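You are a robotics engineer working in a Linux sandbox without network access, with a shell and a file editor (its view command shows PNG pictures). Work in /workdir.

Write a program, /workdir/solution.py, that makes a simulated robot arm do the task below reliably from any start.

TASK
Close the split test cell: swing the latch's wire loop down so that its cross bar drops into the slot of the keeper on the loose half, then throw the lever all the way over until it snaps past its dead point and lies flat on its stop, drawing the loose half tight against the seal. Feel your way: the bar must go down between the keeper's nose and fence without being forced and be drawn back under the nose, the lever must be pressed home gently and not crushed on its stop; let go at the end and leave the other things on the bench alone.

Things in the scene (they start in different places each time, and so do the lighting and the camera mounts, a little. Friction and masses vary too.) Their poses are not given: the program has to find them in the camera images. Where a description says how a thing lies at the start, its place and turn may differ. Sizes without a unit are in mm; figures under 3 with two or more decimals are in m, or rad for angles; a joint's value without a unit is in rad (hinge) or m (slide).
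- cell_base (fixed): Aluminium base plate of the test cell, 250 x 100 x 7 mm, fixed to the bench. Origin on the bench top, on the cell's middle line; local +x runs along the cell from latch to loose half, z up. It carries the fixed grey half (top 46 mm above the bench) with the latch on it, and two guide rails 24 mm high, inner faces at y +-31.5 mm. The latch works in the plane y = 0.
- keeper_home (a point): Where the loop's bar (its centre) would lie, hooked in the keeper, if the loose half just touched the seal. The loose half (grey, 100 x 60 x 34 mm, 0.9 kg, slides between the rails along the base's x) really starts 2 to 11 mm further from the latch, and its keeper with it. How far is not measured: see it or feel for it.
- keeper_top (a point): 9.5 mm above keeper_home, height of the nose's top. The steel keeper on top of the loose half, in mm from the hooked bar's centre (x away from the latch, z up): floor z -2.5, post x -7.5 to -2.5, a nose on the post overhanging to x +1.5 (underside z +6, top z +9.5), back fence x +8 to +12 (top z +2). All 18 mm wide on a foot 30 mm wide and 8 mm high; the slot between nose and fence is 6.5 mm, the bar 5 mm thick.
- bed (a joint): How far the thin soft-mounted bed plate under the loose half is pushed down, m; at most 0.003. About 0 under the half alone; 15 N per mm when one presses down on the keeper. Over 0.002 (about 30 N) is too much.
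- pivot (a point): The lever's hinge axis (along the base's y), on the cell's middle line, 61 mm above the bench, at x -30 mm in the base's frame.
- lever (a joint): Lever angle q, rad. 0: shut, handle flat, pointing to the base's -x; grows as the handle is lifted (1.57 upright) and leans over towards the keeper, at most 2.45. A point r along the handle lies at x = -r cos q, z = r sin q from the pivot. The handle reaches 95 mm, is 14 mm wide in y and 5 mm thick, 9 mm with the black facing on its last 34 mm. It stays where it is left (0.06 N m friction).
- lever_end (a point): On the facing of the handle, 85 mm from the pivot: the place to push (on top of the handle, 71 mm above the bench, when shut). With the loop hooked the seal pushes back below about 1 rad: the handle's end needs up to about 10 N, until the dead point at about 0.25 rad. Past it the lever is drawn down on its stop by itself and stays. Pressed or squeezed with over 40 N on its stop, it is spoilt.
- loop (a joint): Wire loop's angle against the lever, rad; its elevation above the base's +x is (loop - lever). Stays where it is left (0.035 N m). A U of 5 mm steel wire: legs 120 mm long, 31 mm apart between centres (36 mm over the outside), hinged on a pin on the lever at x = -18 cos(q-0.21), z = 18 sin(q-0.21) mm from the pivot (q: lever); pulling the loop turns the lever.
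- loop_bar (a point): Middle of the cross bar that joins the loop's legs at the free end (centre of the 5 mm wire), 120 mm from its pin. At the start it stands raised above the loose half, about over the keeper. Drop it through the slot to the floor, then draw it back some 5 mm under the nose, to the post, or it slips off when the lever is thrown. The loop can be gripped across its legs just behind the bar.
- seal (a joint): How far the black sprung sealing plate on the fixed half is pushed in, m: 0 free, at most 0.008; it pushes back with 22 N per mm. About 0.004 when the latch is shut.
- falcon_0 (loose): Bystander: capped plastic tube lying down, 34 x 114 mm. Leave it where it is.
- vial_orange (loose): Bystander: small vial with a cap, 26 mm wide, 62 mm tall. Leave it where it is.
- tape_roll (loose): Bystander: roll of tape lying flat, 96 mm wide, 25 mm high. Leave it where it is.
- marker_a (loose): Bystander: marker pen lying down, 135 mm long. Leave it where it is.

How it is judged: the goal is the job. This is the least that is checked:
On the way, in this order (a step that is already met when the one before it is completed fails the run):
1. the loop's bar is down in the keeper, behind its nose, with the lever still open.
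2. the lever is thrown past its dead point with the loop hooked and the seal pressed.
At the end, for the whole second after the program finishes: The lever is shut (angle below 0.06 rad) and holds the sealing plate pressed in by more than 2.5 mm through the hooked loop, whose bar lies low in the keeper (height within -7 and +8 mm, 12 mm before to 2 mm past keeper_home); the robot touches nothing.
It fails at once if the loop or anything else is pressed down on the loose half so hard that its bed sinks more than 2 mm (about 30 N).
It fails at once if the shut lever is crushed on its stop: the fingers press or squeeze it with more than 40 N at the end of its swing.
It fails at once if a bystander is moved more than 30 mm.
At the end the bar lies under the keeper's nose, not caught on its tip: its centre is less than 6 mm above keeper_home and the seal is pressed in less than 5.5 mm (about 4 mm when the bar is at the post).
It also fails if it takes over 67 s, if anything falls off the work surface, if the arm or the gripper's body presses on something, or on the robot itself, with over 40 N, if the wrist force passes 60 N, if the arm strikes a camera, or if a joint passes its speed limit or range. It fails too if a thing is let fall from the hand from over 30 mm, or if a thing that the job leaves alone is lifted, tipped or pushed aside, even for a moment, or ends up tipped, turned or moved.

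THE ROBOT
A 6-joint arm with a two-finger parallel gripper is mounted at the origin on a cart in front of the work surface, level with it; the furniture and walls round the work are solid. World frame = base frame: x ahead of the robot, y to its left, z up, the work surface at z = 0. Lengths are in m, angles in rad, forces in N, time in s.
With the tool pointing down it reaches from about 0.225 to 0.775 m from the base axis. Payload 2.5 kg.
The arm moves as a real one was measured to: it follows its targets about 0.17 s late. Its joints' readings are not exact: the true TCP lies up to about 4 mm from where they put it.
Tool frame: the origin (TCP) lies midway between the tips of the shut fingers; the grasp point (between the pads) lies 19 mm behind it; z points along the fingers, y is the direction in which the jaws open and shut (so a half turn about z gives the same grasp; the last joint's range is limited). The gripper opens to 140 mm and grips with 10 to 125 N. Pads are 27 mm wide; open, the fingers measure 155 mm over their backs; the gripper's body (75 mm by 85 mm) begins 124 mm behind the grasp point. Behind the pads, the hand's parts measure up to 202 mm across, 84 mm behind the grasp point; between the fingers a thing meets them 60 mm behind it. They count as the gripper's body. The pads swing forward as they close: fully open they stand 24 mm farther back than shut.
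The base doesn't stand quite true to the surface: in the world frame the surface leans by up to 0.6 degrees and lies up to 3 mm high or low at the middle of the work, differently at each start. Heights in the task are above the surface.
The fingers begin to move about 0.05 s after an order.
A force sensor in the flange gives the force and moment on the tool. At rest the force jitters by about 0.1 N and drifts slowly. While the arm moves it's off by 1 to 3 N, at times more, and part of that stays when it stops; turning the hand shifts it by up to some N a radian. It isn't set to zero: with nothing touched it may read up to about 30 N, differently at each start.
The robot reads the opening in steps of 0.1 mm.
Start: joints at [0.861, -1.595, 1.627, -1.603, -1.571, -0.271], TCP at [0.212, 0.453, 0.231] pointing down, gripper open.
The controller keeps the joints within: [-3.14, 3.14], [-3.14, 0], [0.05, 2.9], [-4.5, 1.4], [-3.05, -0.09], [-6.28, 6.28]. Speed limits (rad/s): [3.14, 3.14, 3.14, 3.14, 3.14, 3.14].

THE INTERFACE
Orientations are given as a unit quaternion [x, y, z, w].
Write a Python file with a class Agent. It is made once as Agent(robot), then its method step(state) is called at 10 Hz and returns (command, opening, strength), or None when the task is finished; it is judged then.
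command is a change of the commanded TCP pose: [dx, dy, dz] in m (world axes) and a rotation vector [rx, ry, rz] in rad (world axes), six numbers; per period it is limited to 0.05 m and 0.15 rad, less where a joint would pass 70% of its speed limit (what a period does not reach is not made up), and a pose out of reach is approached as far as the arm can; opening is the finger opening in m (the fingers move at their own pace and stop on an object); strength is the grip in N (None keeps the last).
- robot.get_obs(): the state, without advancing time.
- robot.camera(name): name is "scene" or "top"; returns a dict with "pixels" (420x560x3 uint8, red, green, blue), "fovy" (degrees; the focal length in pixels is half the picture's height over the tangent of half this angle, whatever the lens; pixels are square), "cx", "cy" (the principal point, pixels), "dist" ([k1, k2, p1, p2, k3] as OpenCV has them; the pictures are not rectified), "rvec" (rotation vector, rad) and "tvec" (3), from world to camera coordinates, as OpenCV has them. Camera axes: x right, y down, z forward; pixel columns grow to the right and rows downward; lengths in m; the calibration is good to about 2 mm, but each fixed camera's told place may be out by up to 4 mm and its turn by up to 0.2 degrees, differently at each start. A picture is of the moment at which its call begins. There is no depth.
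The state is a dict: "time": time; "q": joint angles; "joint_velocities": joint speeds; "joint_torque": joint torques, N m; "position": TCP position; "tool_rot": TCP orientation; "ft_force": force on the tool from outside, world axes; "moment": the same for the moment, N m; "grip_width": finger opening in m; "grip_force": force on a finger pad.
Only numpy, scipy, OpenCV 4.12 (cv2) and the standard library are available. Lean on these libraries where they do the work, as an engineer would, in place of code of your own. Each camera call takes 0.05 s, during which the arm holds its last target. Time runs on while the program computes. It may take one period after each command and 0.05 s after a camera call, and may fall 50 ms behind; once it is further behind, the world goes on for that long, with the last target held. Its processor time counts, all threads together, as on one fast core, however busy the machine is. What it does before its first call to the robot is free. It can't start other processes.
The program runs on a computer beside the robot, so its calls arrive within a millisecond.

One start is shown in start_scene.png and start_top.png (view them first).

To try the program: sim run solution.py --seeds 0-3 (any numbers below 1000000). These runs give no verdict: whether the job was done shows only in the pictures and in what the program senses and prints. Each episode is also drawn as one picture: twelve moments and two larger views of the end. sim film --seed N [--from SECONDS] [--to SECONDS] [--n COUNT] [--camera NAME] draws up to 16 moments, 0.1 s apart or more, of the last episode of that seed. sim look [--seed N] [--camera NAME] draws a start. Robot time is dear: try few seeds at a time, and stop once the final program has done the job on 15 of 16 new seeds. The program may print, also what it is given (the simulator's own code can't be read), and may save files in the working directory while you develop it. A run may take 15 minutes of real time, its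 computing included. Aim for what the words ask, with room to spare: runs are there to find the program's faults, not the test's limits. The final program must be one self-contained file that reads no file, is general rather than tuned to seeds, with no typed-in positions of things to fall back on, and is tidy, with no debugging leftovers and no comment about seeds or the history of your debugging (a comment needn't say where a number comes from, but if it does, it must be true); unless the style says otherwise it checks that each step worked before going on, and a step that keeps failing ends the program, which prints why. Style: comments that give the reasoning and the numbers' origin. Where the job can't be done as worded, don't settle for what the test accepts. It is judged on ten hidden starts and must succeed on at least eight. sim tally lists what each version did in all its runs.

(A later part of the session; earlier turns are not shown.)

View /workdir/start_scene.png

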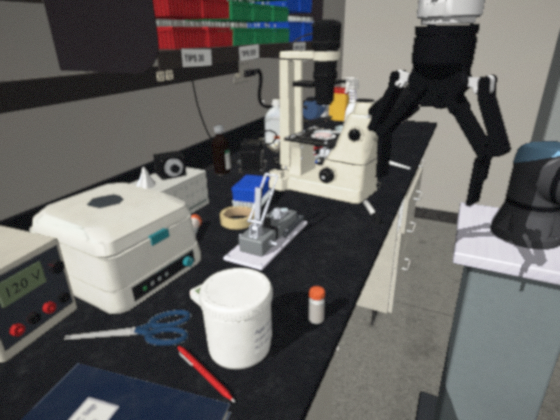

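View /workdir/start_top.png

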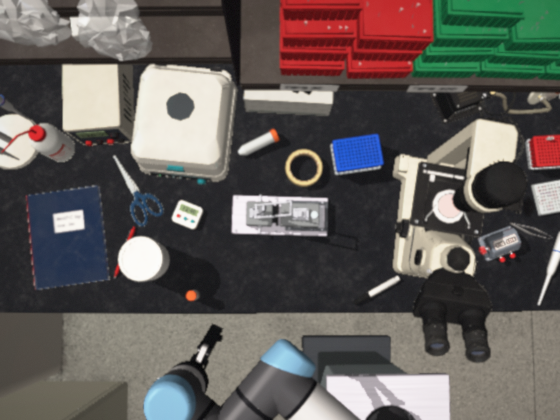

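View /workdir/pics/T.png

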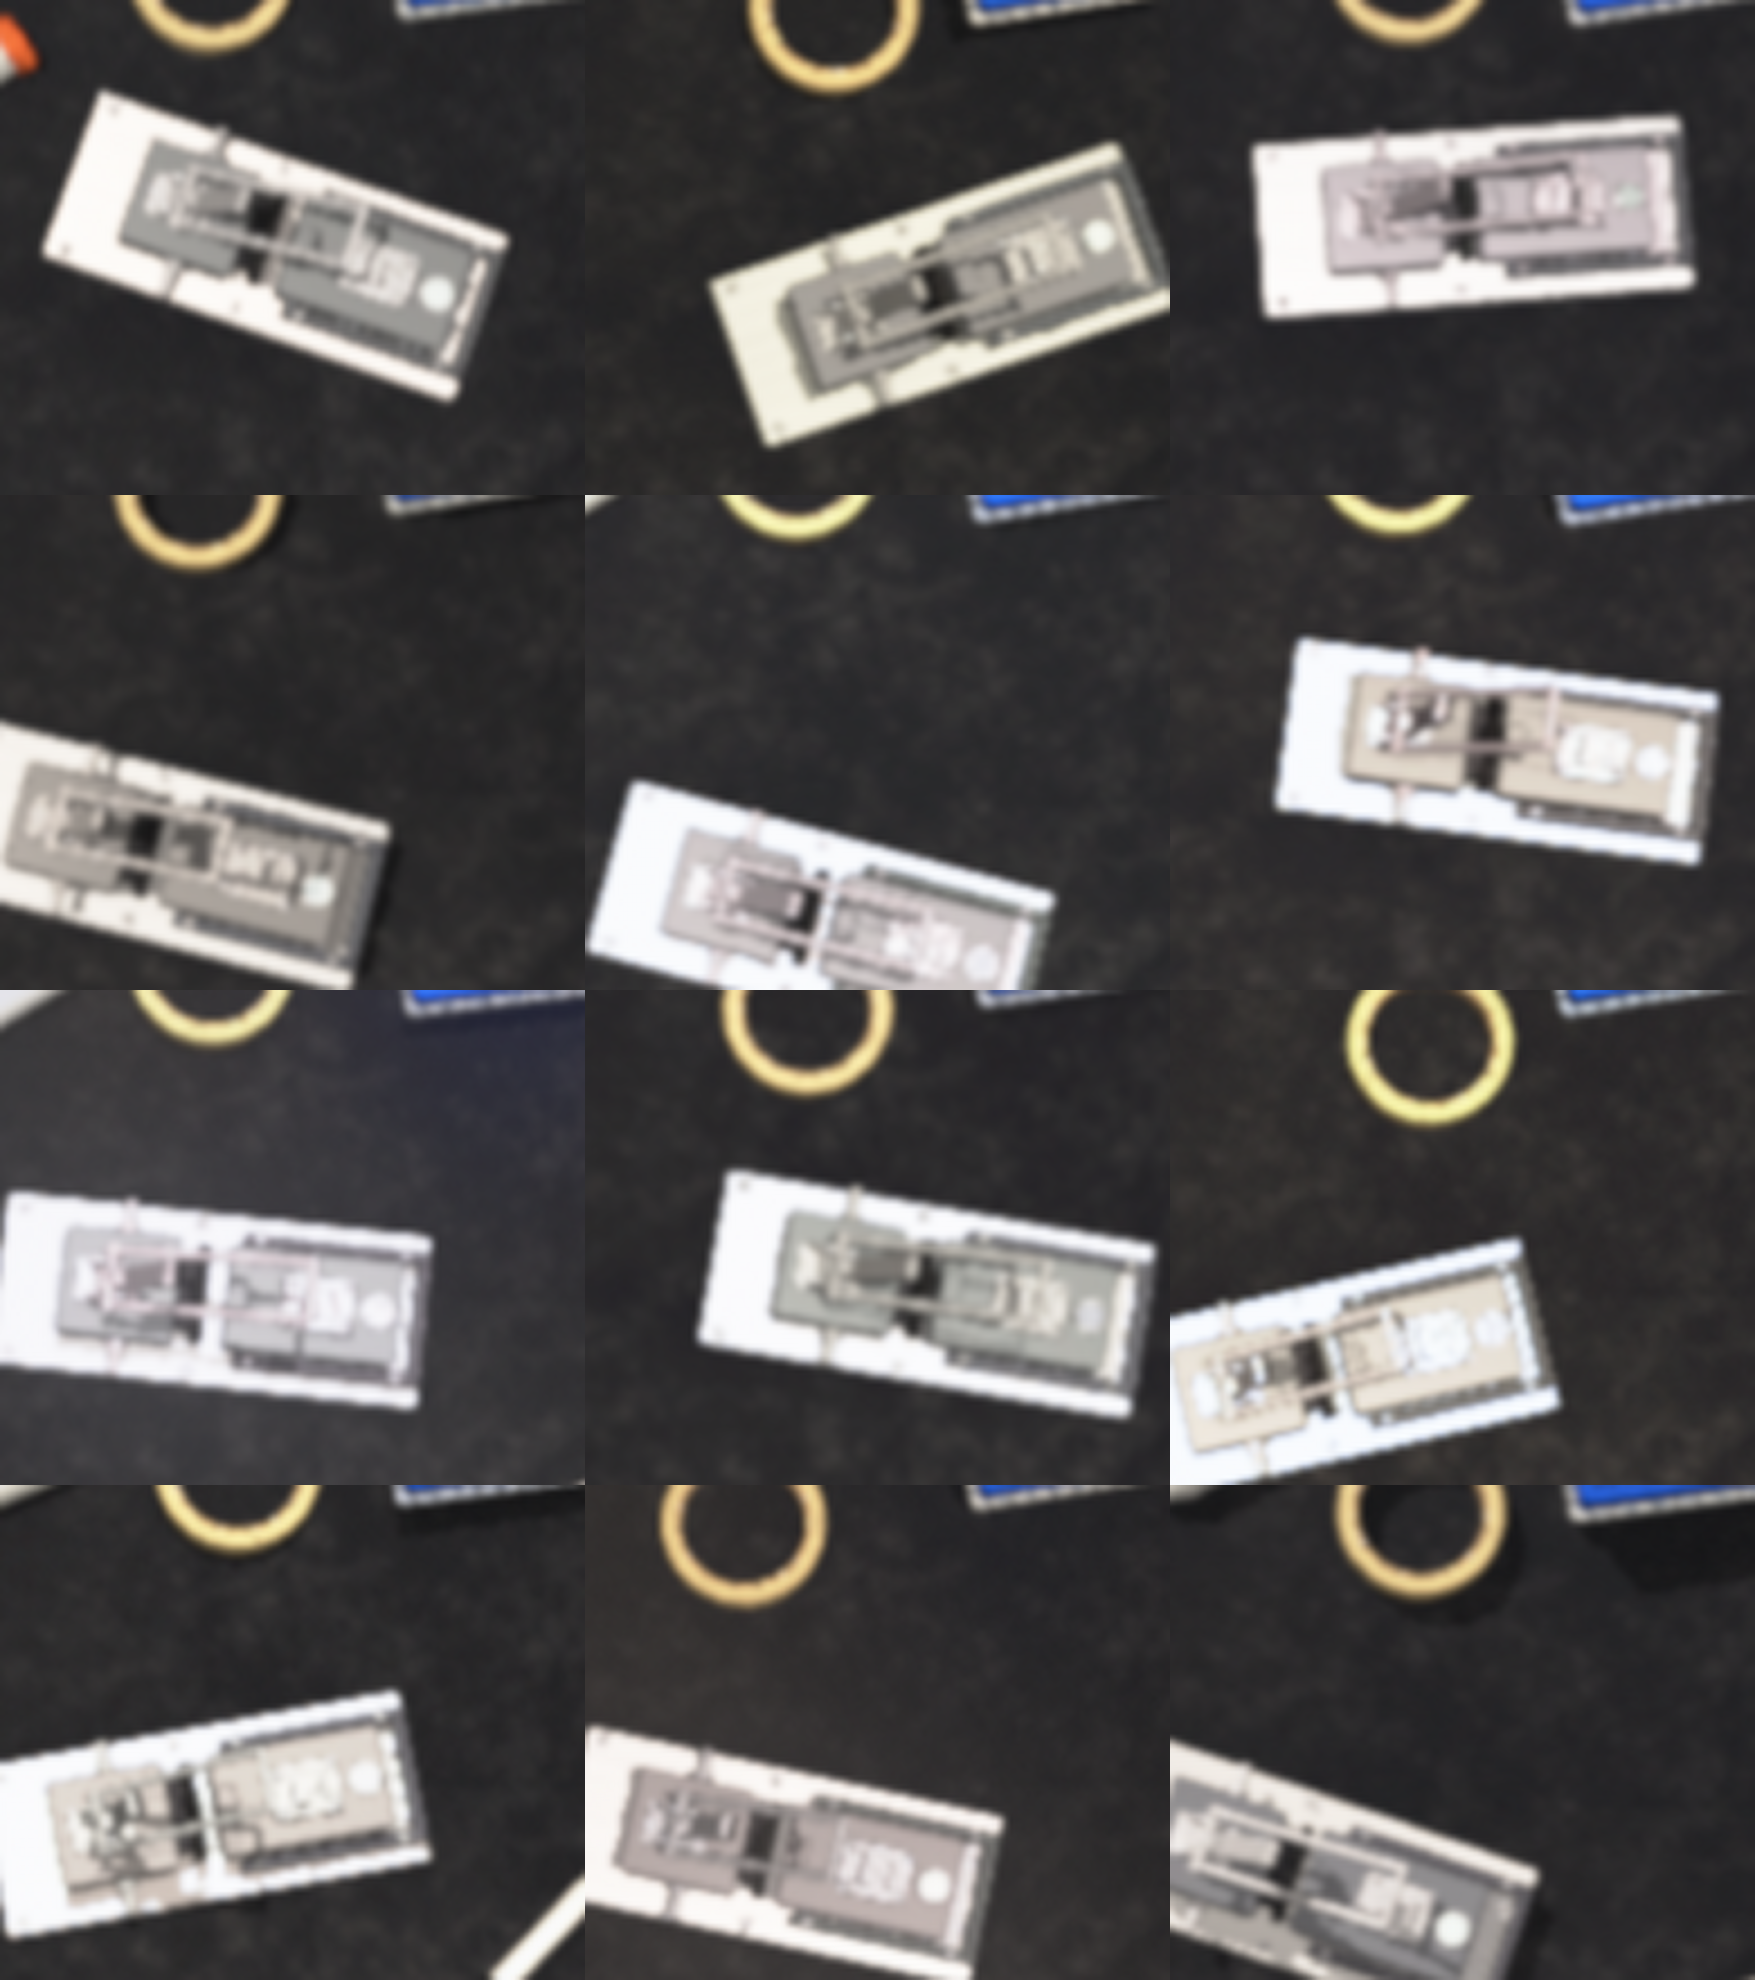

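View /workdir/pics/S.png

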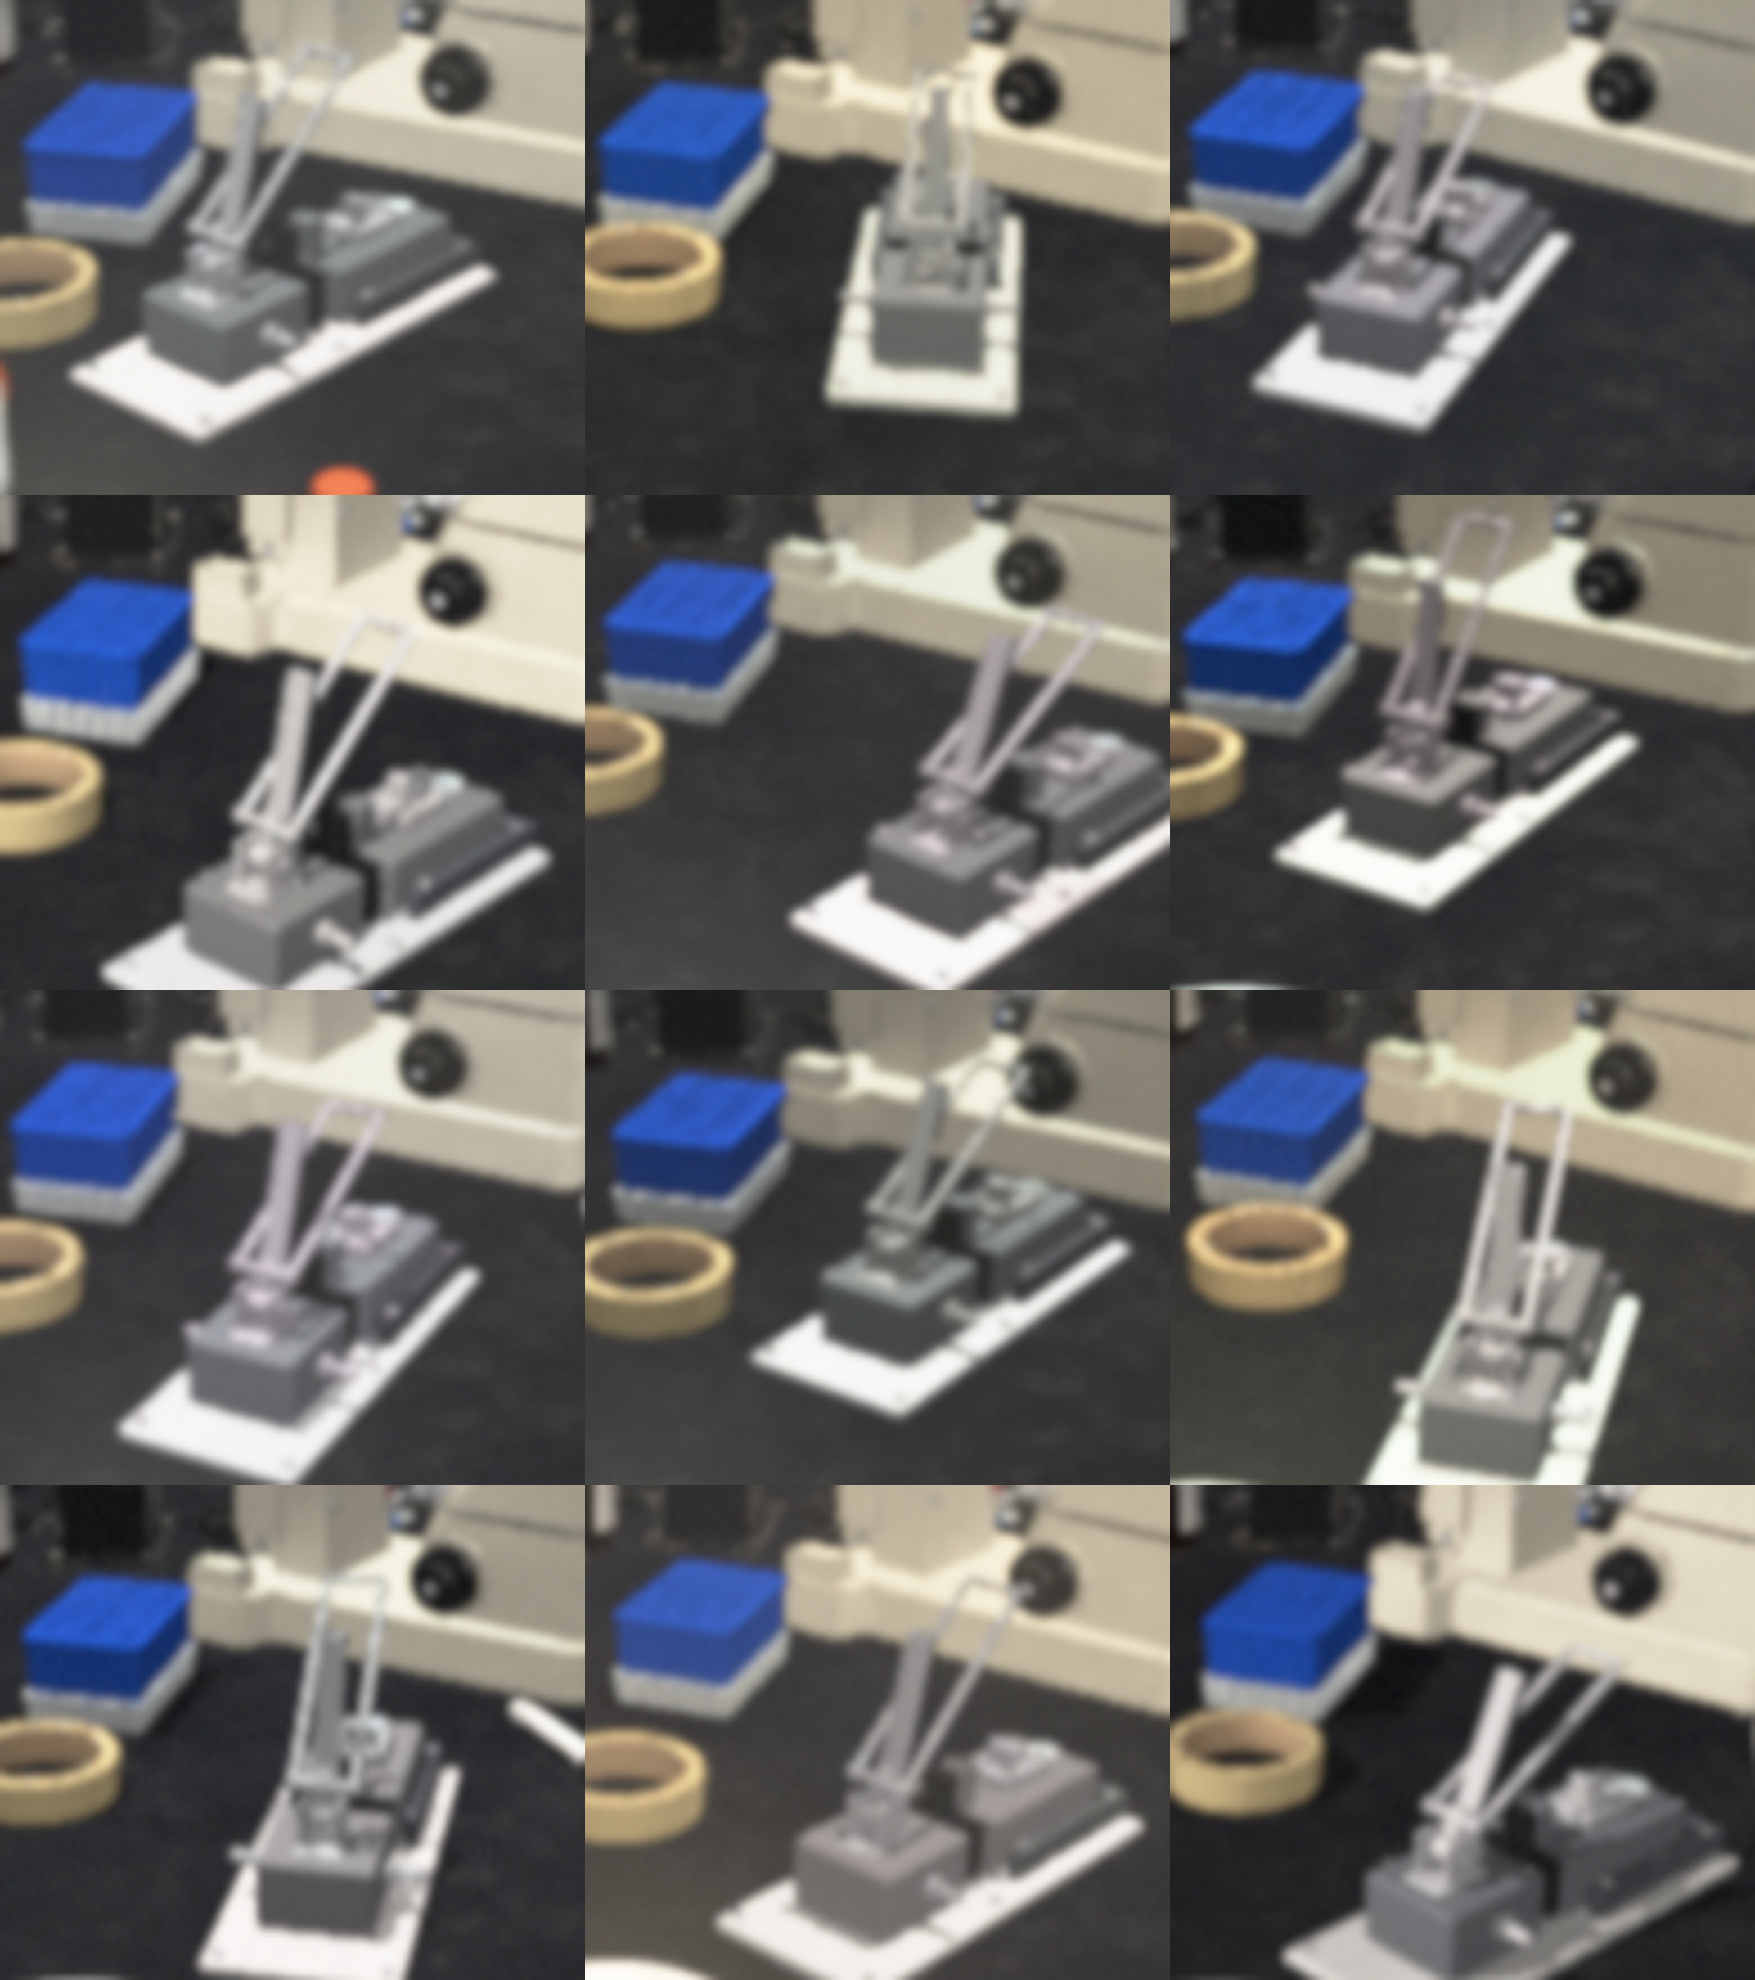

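```bash
cd /workdir; cat > vis0.py <<'E'
import pickle,cv2,numpy as np,time
from scipy.ndimage import map_coordinates
from scipy.optimize import least_squares
class View:
    def __init__(s,shots):
        c=shots[0]; s.rgb=np.mean([x['pixels'] for x in shots],0).astype(np.float32); s.gray=s.rgb.mean(2)
        s.f=210/np.tan(np.radians(c['fovy'])/2); s.c=np.array([c['cx'],c['cy']]); s.k=c['dist']
        s.R=cv2.Rodrigues(c['rvec'])[0]; s.t=c['tvec']
    def proj(s,P):
        p=P@s.R.T+s.t; u=p[...,:2]/p[...,2:]; r=(u*u).sum(-1,keepdims=True)
        return u*(1+s.k[0]*r)*s.f+s.c
    def samp(s,P,order=1):
        u=s.proj(P); return map_coordinates(s.gray,[u[...,1],u[...,0]],order=order,mode='nearest')
def W(pose,P):
    c,s=np.cos(pose[2]),np.sin(pose[2])
    return np.asarray(P)@np.array([[c,s,0],[-s,c,0],[0,0,1]])+[pose[0],pose[1],0]
def coarse(v):
    g=.004; xs=np.arange(.15,.9,g); ys=np.arange(-.5,.7,g)
    X,Y=np.meshgrid(xs,ys); m=v.samp(np.stack([X,Y,X*0+.007],-1)).astype(np.float32)
    a=np.arange(-38,39)*g; U,V=np.meshgrid(a,a); best=(-1e9,)
    for yaw in np.radians(np.arange(0,360,4)):
        x=U*np.cos(yaw)+V*np.sin(yaw); y=abs(-U*np.sin(yaw)+V*np.cos(yaw))
        ins=(abs(x)<.125)&(y<.05); rim=ins&((y>.04)|(x<-.095)); out=(abs(x)<.137)&(y<.062)&~ins
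        T=(rim/rim.sum()-1.5*out/out.sum()).astype(np.float32)
        _,s,_,l=cv2.minMaxLoc(cv2.matchTemplate(m,T,cv2.TM_CCORR))
        if s>best[0]: best=(s,xs[l[0]+38],ys[l[1]+38],yaw)
    return best
def refine(v,pose,top):
    pts=[];nr=[]
    for x in np.linspace(-.118,.118,40):
        for sg in(-1,1):
            pts.append([x,sg*.05,.007]);nr.append([0,sg,0])
    for y in np.linspace(-.043,.043,24): pts.append([-.125,y,.007]);nr.append([-1,0,0])
    if top:
      for y in (-.045,-.044,-.043,.043,.044,.045): pts.append([.125,y,.007]);nr.append([1,0,0])
    pts=np.array(pts);nr=np.array(nr,float);pose=np.array(pose)
    for span in((.008,.005,.005) if top else (.02,.012,.01)):
        d=np.linspace(-span,span,41)
        I=v.samp(W(pose,pts[:,None]+nr[:,None]*d[:,None]),3)
        G=-np.gradient(I,axis=1); k=G.argmax(1); 
        w=np.clip(G-.5*G.max(1,keepdims=True),0,None); off=(w*d).sum(1)/(w.sum(1)+1e-9)
        ok=G.max(1)>.5*np.percentile(G.max(1),75)
        ok|=(nr[:,0]!=0)
        A=np.c_[nr[:,:2],pts[:,0]*nr[:,1]-pts[:,1]*nr[:,0],np.ones(len(pts))*top]
        r=least_squares(lambda p:(A@p-off)[ok],np.zeros(4),loss='soft_l1',f_scale=.0005)
        pose=np.r_[W(pose,[r.x[0],r.x[1],0])[:2],pose[2]+r.x[2]]
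    return pose,r.x[3],np.median(abs(r.fun))
def load(k):
    d=pickle.load(open(f'data/g{k}.pkl','rb'));return View(d['top']),View(d['scene'])
if __name__=='__main__':
    out=[];rect=[]
    for k in range(12):
        t,s=load(k);t0=time.process_time();b=coarse(t);p,bias,res=refine(t,b[1:],1);p2,_,r2=refine(s,p,0)
        print(k,round(b[0]),p.round(4),round(bias*1e3,2),round(res*1e3,2),'scene',((p2-p)*1e3).round(1),round(r2*1e3,2),round(time.process_time()-t0,2))
        out.append((p,p2))
        X,Y=np.meshgrid(np.arange(-.14,.14,.00033),np.arange(.06,-.06,-.00033))
        rect.append(t.samp(W(p,np.stack([X,Y,X*0+.046],-1)),3))
    pickle.dump(out,open('data/poses.pkl','wb'))
    rect+= [np.mean(rect,0),np.std(rect,0)*4]
    for r in rect:
        for x in range(-140,140,10): r[:(25 if x%50==0 else 10),int((x+140)/.33)]=255
    cv2.imwrite('pics/R.png',np.vstack([np.hstack(rect[i:i+2]) for i in range(0,14,2)]))
E
python3 vis0.py
```

View /workdir/pics/R.png

```text
0 126 [0.5456 0.2068 4.3711] 1.28 0.1 scene [-10.2   3.1 -10.9] 0.31 0.19
1 123 [0.5166 0.1595 5.0256] 0.73 0.12 scene [0.4 8.7 2.4] 0.5 0.18
2 127 [0.5631 0.1906 4.7715] 1.05 0.3 scene [-1.7 11.4 -6.4] 0.44 0.21
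3 121 [0.4812 0.2765 4.4255] 0.92 0.13 scene [-10.6  15.5  -9.2] 0.28 0.18
4 127 [0.4414 0.2332 4.4154] 1.11 0.11 scene [ 5.7 -2.4  7.1] 0.22 0.18
5 120 [0.5396 0.1768 4.5594] 0.97 0.3 scene [ 2.5  5.8 -3.6] 0.24 0.18
6 103 [0.5067 0.2451 4.6265] 1.12 0.31 scene [ 2.2  2.3 -4.3] 0.33 0.18
7 130 [0.5114 0.1685 4.5209] 1.12 0.25 scene [ -9.1   7.3 -14.9] 0.28 0.18
8 122 [0.4687 0.2769 4.9131] 1.29 0.17 scene [2.6 5.9 2.5] 1.24 0.17
9 127 [0.4967 0.2487 4.9041] 1.08 0.29 scene [-10.4   8.4   4.5] 0.96 0.18
10 121 [0.4735 0.2586 4.4656] 0.9 0.15 scene [-2.9  2.2 -5.6] 0.27 0.17
11 120 [0.4589 0.2875 4.3823] 0.68 0.16 scene [ -1.4  13.2 -14.1] 0.63 0.18
[ WARN:0@4.902] global loadsave.cpp:1063 imwrite_ Unsupported depth image for selected encoder is fallbacked to CV_8U.
```

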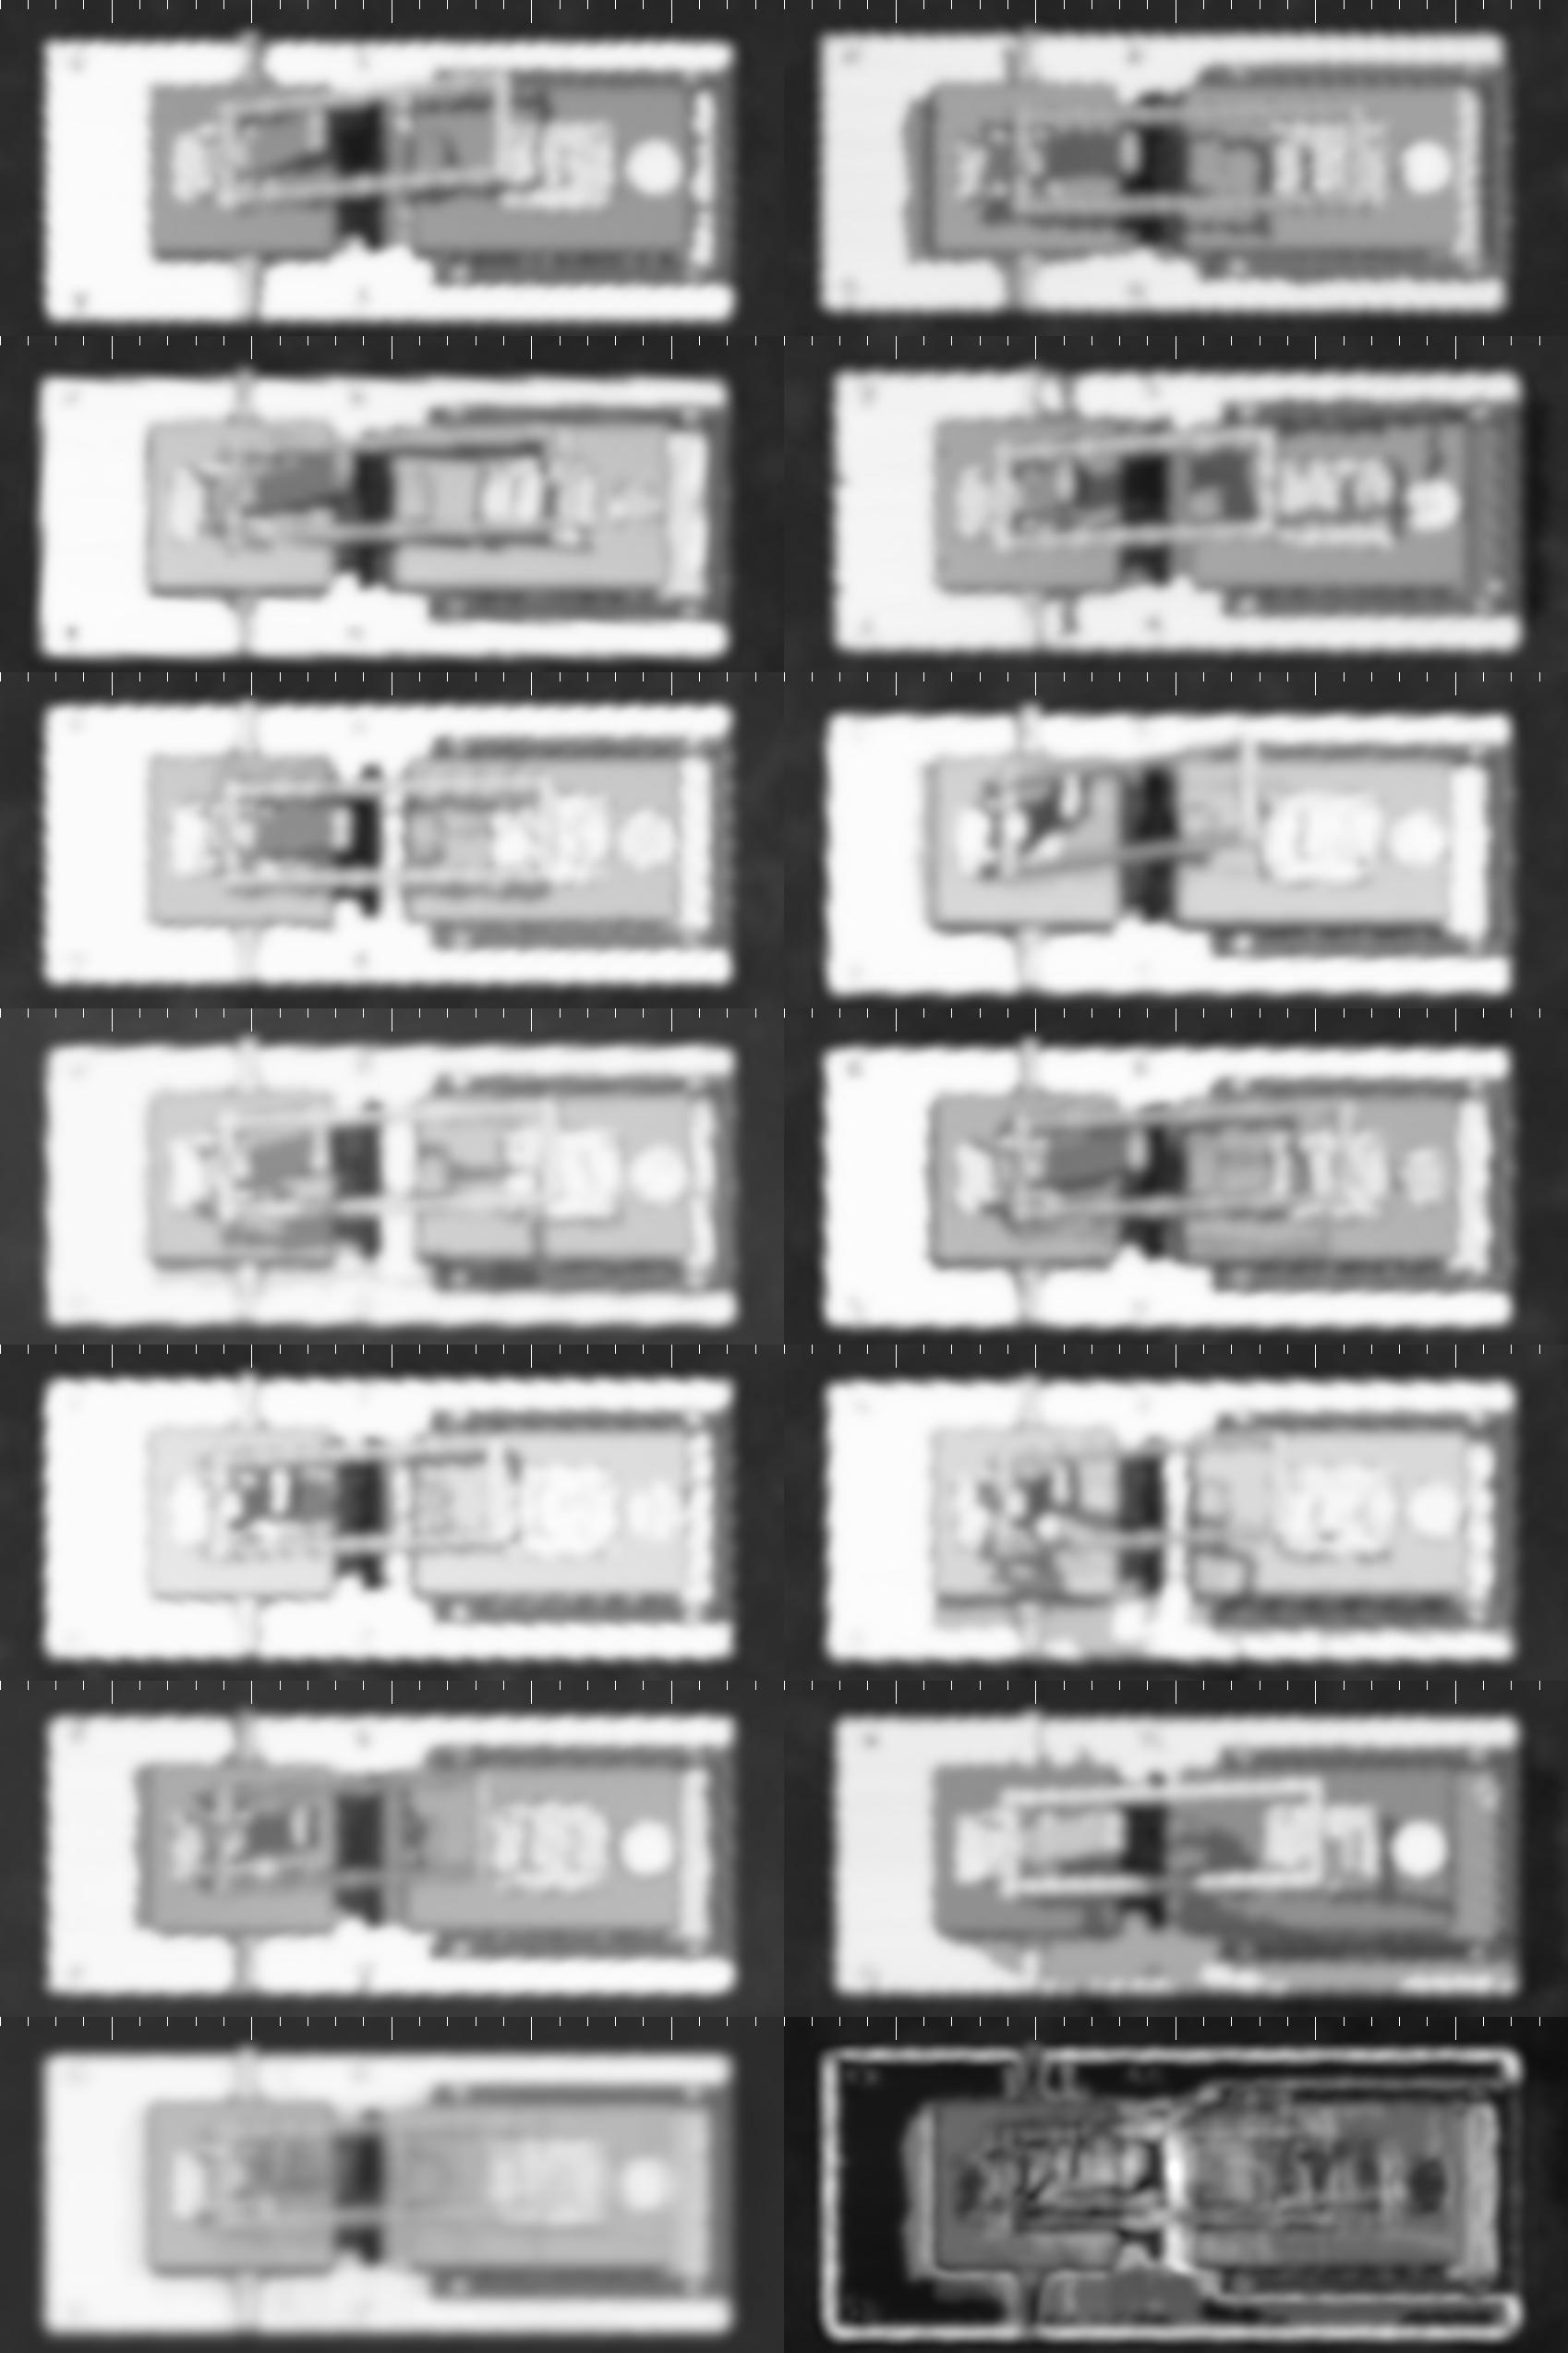

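```bash
cd /workdir; cat > vis1.py <<'E'
from vis0 import *
def edges(v,pose):
    "origin-frame fit; edges facing the camera at half height"
    pts=[];nr=[]
    for x in np.linspace(-.088,.148,40):
        for sg in(-1,1): pts.append([x,sg*.05,.007]);nr.append([0,sg,0])
    for y in np.linspace(-.043,.043,24): pts.append([-.095,y,.007]);nr.append([-1,0,0])
    pts=np.array(pts);nr=np.array(nr,float);pose=np.array(pose)
    eye=-v.R.T@v.t
    facing=((eye-W(pose,pts))*(W(pose,nr)-W(pose,0*nr))).sum(1)>0
    pts[facing,2]=.0045
    for span in(.02,.012,.01):
        d=np.linspace(-span,span,41)
        I=v.samp(W(pose,pts[:,None]+nr[:,None]*d[:,None]),1)
        G=-np.gradient(I,axis=1)
        w=np.clip(G-.5*G.max(1,keepdims=True),0,None); off=(w*d).sum(1)/(w.sum(1)+1e-9)-.001
        ok=(G.max(1)>.5*np.percentile(G.max(1),75))|(nr[:,0]!=0)
        A=np.c_[nr[:,:2],pts[:,0]*nr[:,1]-pts[:,1]*nr[:,0]]
        r=least_squares(lambda p:(A@p-off)[ok],np.zeros(3),loss='cauchy',f_scale=.001)
        pose=np.r_[W(pose,[r.x[0],r.x[1],0])[:2],pose[2]+r.x[2]]
    return pose
def pin(q): return np.stack([-.03-.018*np.cos(q-.21),0*q,.061+.018*np.sin(q-.21)],-1)
def ridge(v,A,B,n,half=2.0):
    a,b=v.proj(A),v.proj(B); t=b-a; t/=np.linalg.norm(t,axis=-1,keepdims=True); nn=np.stack([-t[...,1],t[...,0]],-1)
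    u=a[...,None,:]+(b-a)[...,None,:]*np.linspace(0,1,n)[:,None]
    def S(u):
        f=u.reshape(-1,n,2).astype(np.float32)
        return cv2.remap(v.rgb,f,None,cv2.INTER_LINEAR).reshape(u.shape[:-1]+(3,))
    c=S(u);l=c-S(u+half*nn[...,None,:]);r=c-S(u-half*nn[...,None,:])
    x=np.clip(np.minimum(l,r),0,None)+np.clip(np.maximum(l,r),None,0)
    return x
def score(v,pose,Q,E,dy,dark):
    P=pin(Q)+[0,dy,0];D=np.stack([np.cos(E),0*E,np.sin(E)],-1);Y=np.array([0,.0155,0])
    s=0
    for A,B,n,w in((P+Y+.01*D,P+Y+.118*D,24,1),(P-Y+.01*D,P-Y+.118*D,24,1),(P+.12*D-.7*Y,P+.12*D+.7*Y,6,.6),(P-.7*Y,P+.7*Y,6,.3)):
        x=ridge(v,W(pose,A),W(pose,B),n); x=np.where(x<0,-dark*x,x).mean(-1)
        s=s+w*(x/(x+15)).mean(-1)
    return s
if __name__=='__main__':
  P=pickle.load(open('data/poses.pkl','rb'));T=[]
  Q,E=np.meshgrid(np.arange(1.5,2.3,.04),np.arange(.2,1.2,.01))
  for k in range(12):
    t,s=load(k);p=P[k][0];p=np.r_[W(p,[-.03,0,0])[:2],p[2]];ps=edges(s,p)
    t0=time.process_time()
    St=np.max([score(t,p,Q,E,dy,.5) for dy in(-.001,0,.001)],0);Ss=np.max([score(s,ps,Q,E,dy,1) for dy in(-.002,-.001,0,.001,.002)],0)
    o=[]
    for S in(St,Ss,St+Ss):
        i=np.unravel_index(S.argmax(),S.shape);o+=[Q[i],E[i],S[i]]
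    c,sn=np.cos(p[2]),np.sin(p[2]);dd=ps-p
    print(k,np.round(o,2),'d',np.round([1e3*(dd[0]*c+dd[1]*sn),1e3*(-dd[0]*sn+dd[1]*c),dd[2]*1e3],1),round(time.process_time()-t0,2))
    q,e=o[6:8];Pn=pin(np.array(q));D=np.array([np.cos(e),0,np.sin(e)]);Y=np.array([0,.0155,0])
    pts=np.array([Pn+Y,Pn+Y+.12*D,Pn-Y+.12*D,Pn-Y,[-.03-.095*np.cos(q),0,.061+.095*np.sin(q)],[-.095,.05,.007],[-.095,-.05,.007],[.155,-.05,.007],[-.056,.03,.046],[-.056,-.03,.046]])
    row=[]
    for v,pp in((t,p),(s,ps)):
        u0=v.proj(W(pp,[.02,0,.07]));im=cv2.resize(cv2.getRectSubPix(v.rgb,(90,100),tuple(u0)),None,fx=4,fy=4,interpolation=cv2.INTER_CUBIC).clip(0,255).astype(np.uint8)
        for u in (v.proj(W(pp,pts))-u0)*4+[179.5,199.5]: cv2.circle(im,tuple(np.round(u).astype(int)),2,(255,0,0),-1)
        row.append(im)
    row.append(cv2.cvtColor(cv2.resize((np.hstack([St,Ss])*160).clip(0,255).astype(np.uint8),(160,400)),cv2.COLOR_GRAY2RGB))
    T.append(np.hstack(row))
  cv2.imwrite('pics/L.png',np.vstack([np.hstack(T[i:i+2]) for i in range(0,12,2)])[:,:,::-1])
E
python3 vis1.py
```

View /workdir/pics/L.png

```text
0 [1.86 0.7  1.04 1.58 0.73 1.03 2.06 0.75 1.87] d [ 4.3 -6.6 -8.5] 0.14
1 [2.02 0.87 1.18 2.18 0.36 1.08 1.98 0.36 1.99] d [-2.8  2.9 -0.1] 0.13
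2 [1.5  0.36 0.8  1.5  0.4  1.33 1.5  0.39 2.09] d [-6.8  1.2 -3.3] 0.14
3 [1.78 0.71 1.44 1.5  0.71 1.35 1.66 0.68 2.53] d [ -8.3 -11.3  -6.7] 0.13
4 [1.9  1.11 1.48 1.54 0.52 1.46 1.66 0.5  2.48] d [4.5 9.  8.6] 0.13
5 [1.82 0.89 1.07 1.9  0.9  1.26 1.86 0.89 2.31] d [-1.6  4.8 -1.7] 0.14
6 [1.94 1.07 0.91 1.5  0.46 1.24 1.54 0.46 2.09] d [ 1.7  4.5 -2.6] 0.13
7 [1.5  0.46 0.89 1.5  0.5  1.21 1.54 0.49 2.01] d [ -1.   -6.9 -11. ] 0.13
8 [2.26 1.14 0.86 2.26 0.64 1.68 1.9  0.65 2.33] d [-0.7  4.1  3.2] 0.13
9 [2.26 1.18 0.95 2.18 0.69 1.42 2.26 0.7  1.95] d [-5.4 -8.3  4.9] 0.14
10 [1.94 1.08 0.79 1.94 0.77 1.13 1.9  0.77 1.69] d [ 2.5 -0.1 -3.6] 0.14
11 [1.82 0.49 1.58 2.18 0.52 1.2  2.26 0.53 2.62] d [-8.5 -2.2 -6.6] 0.13
```

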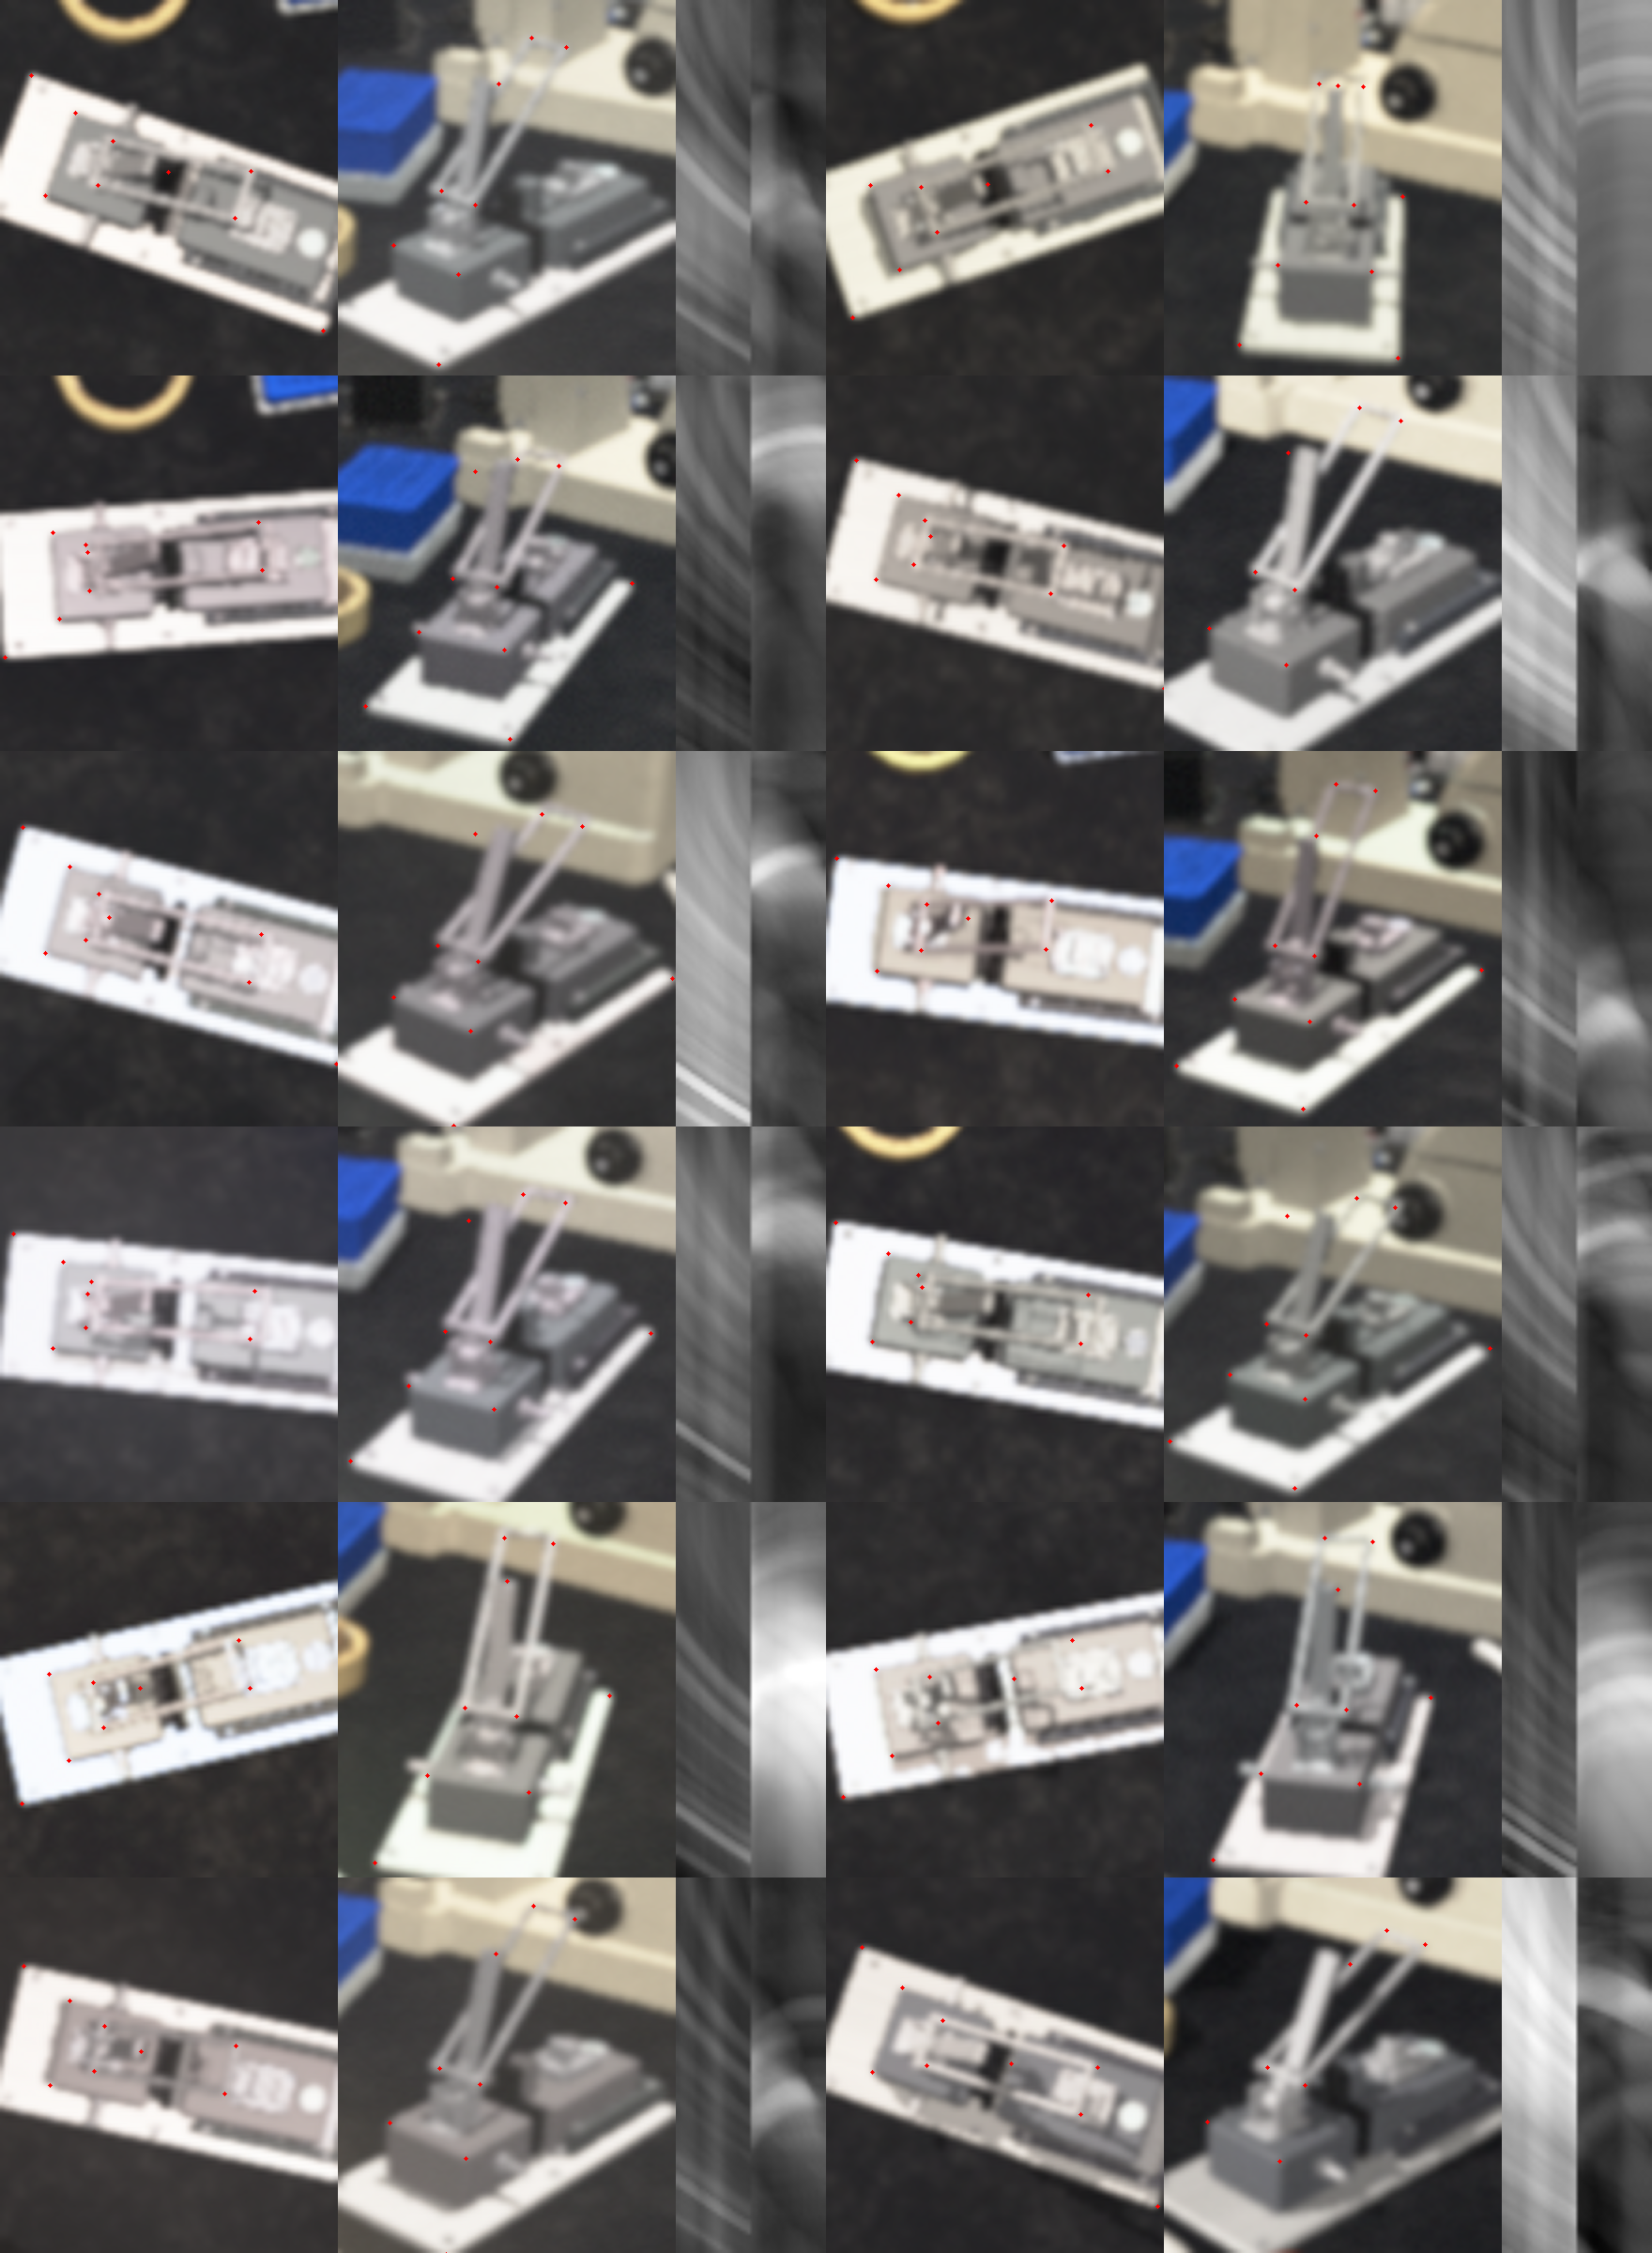

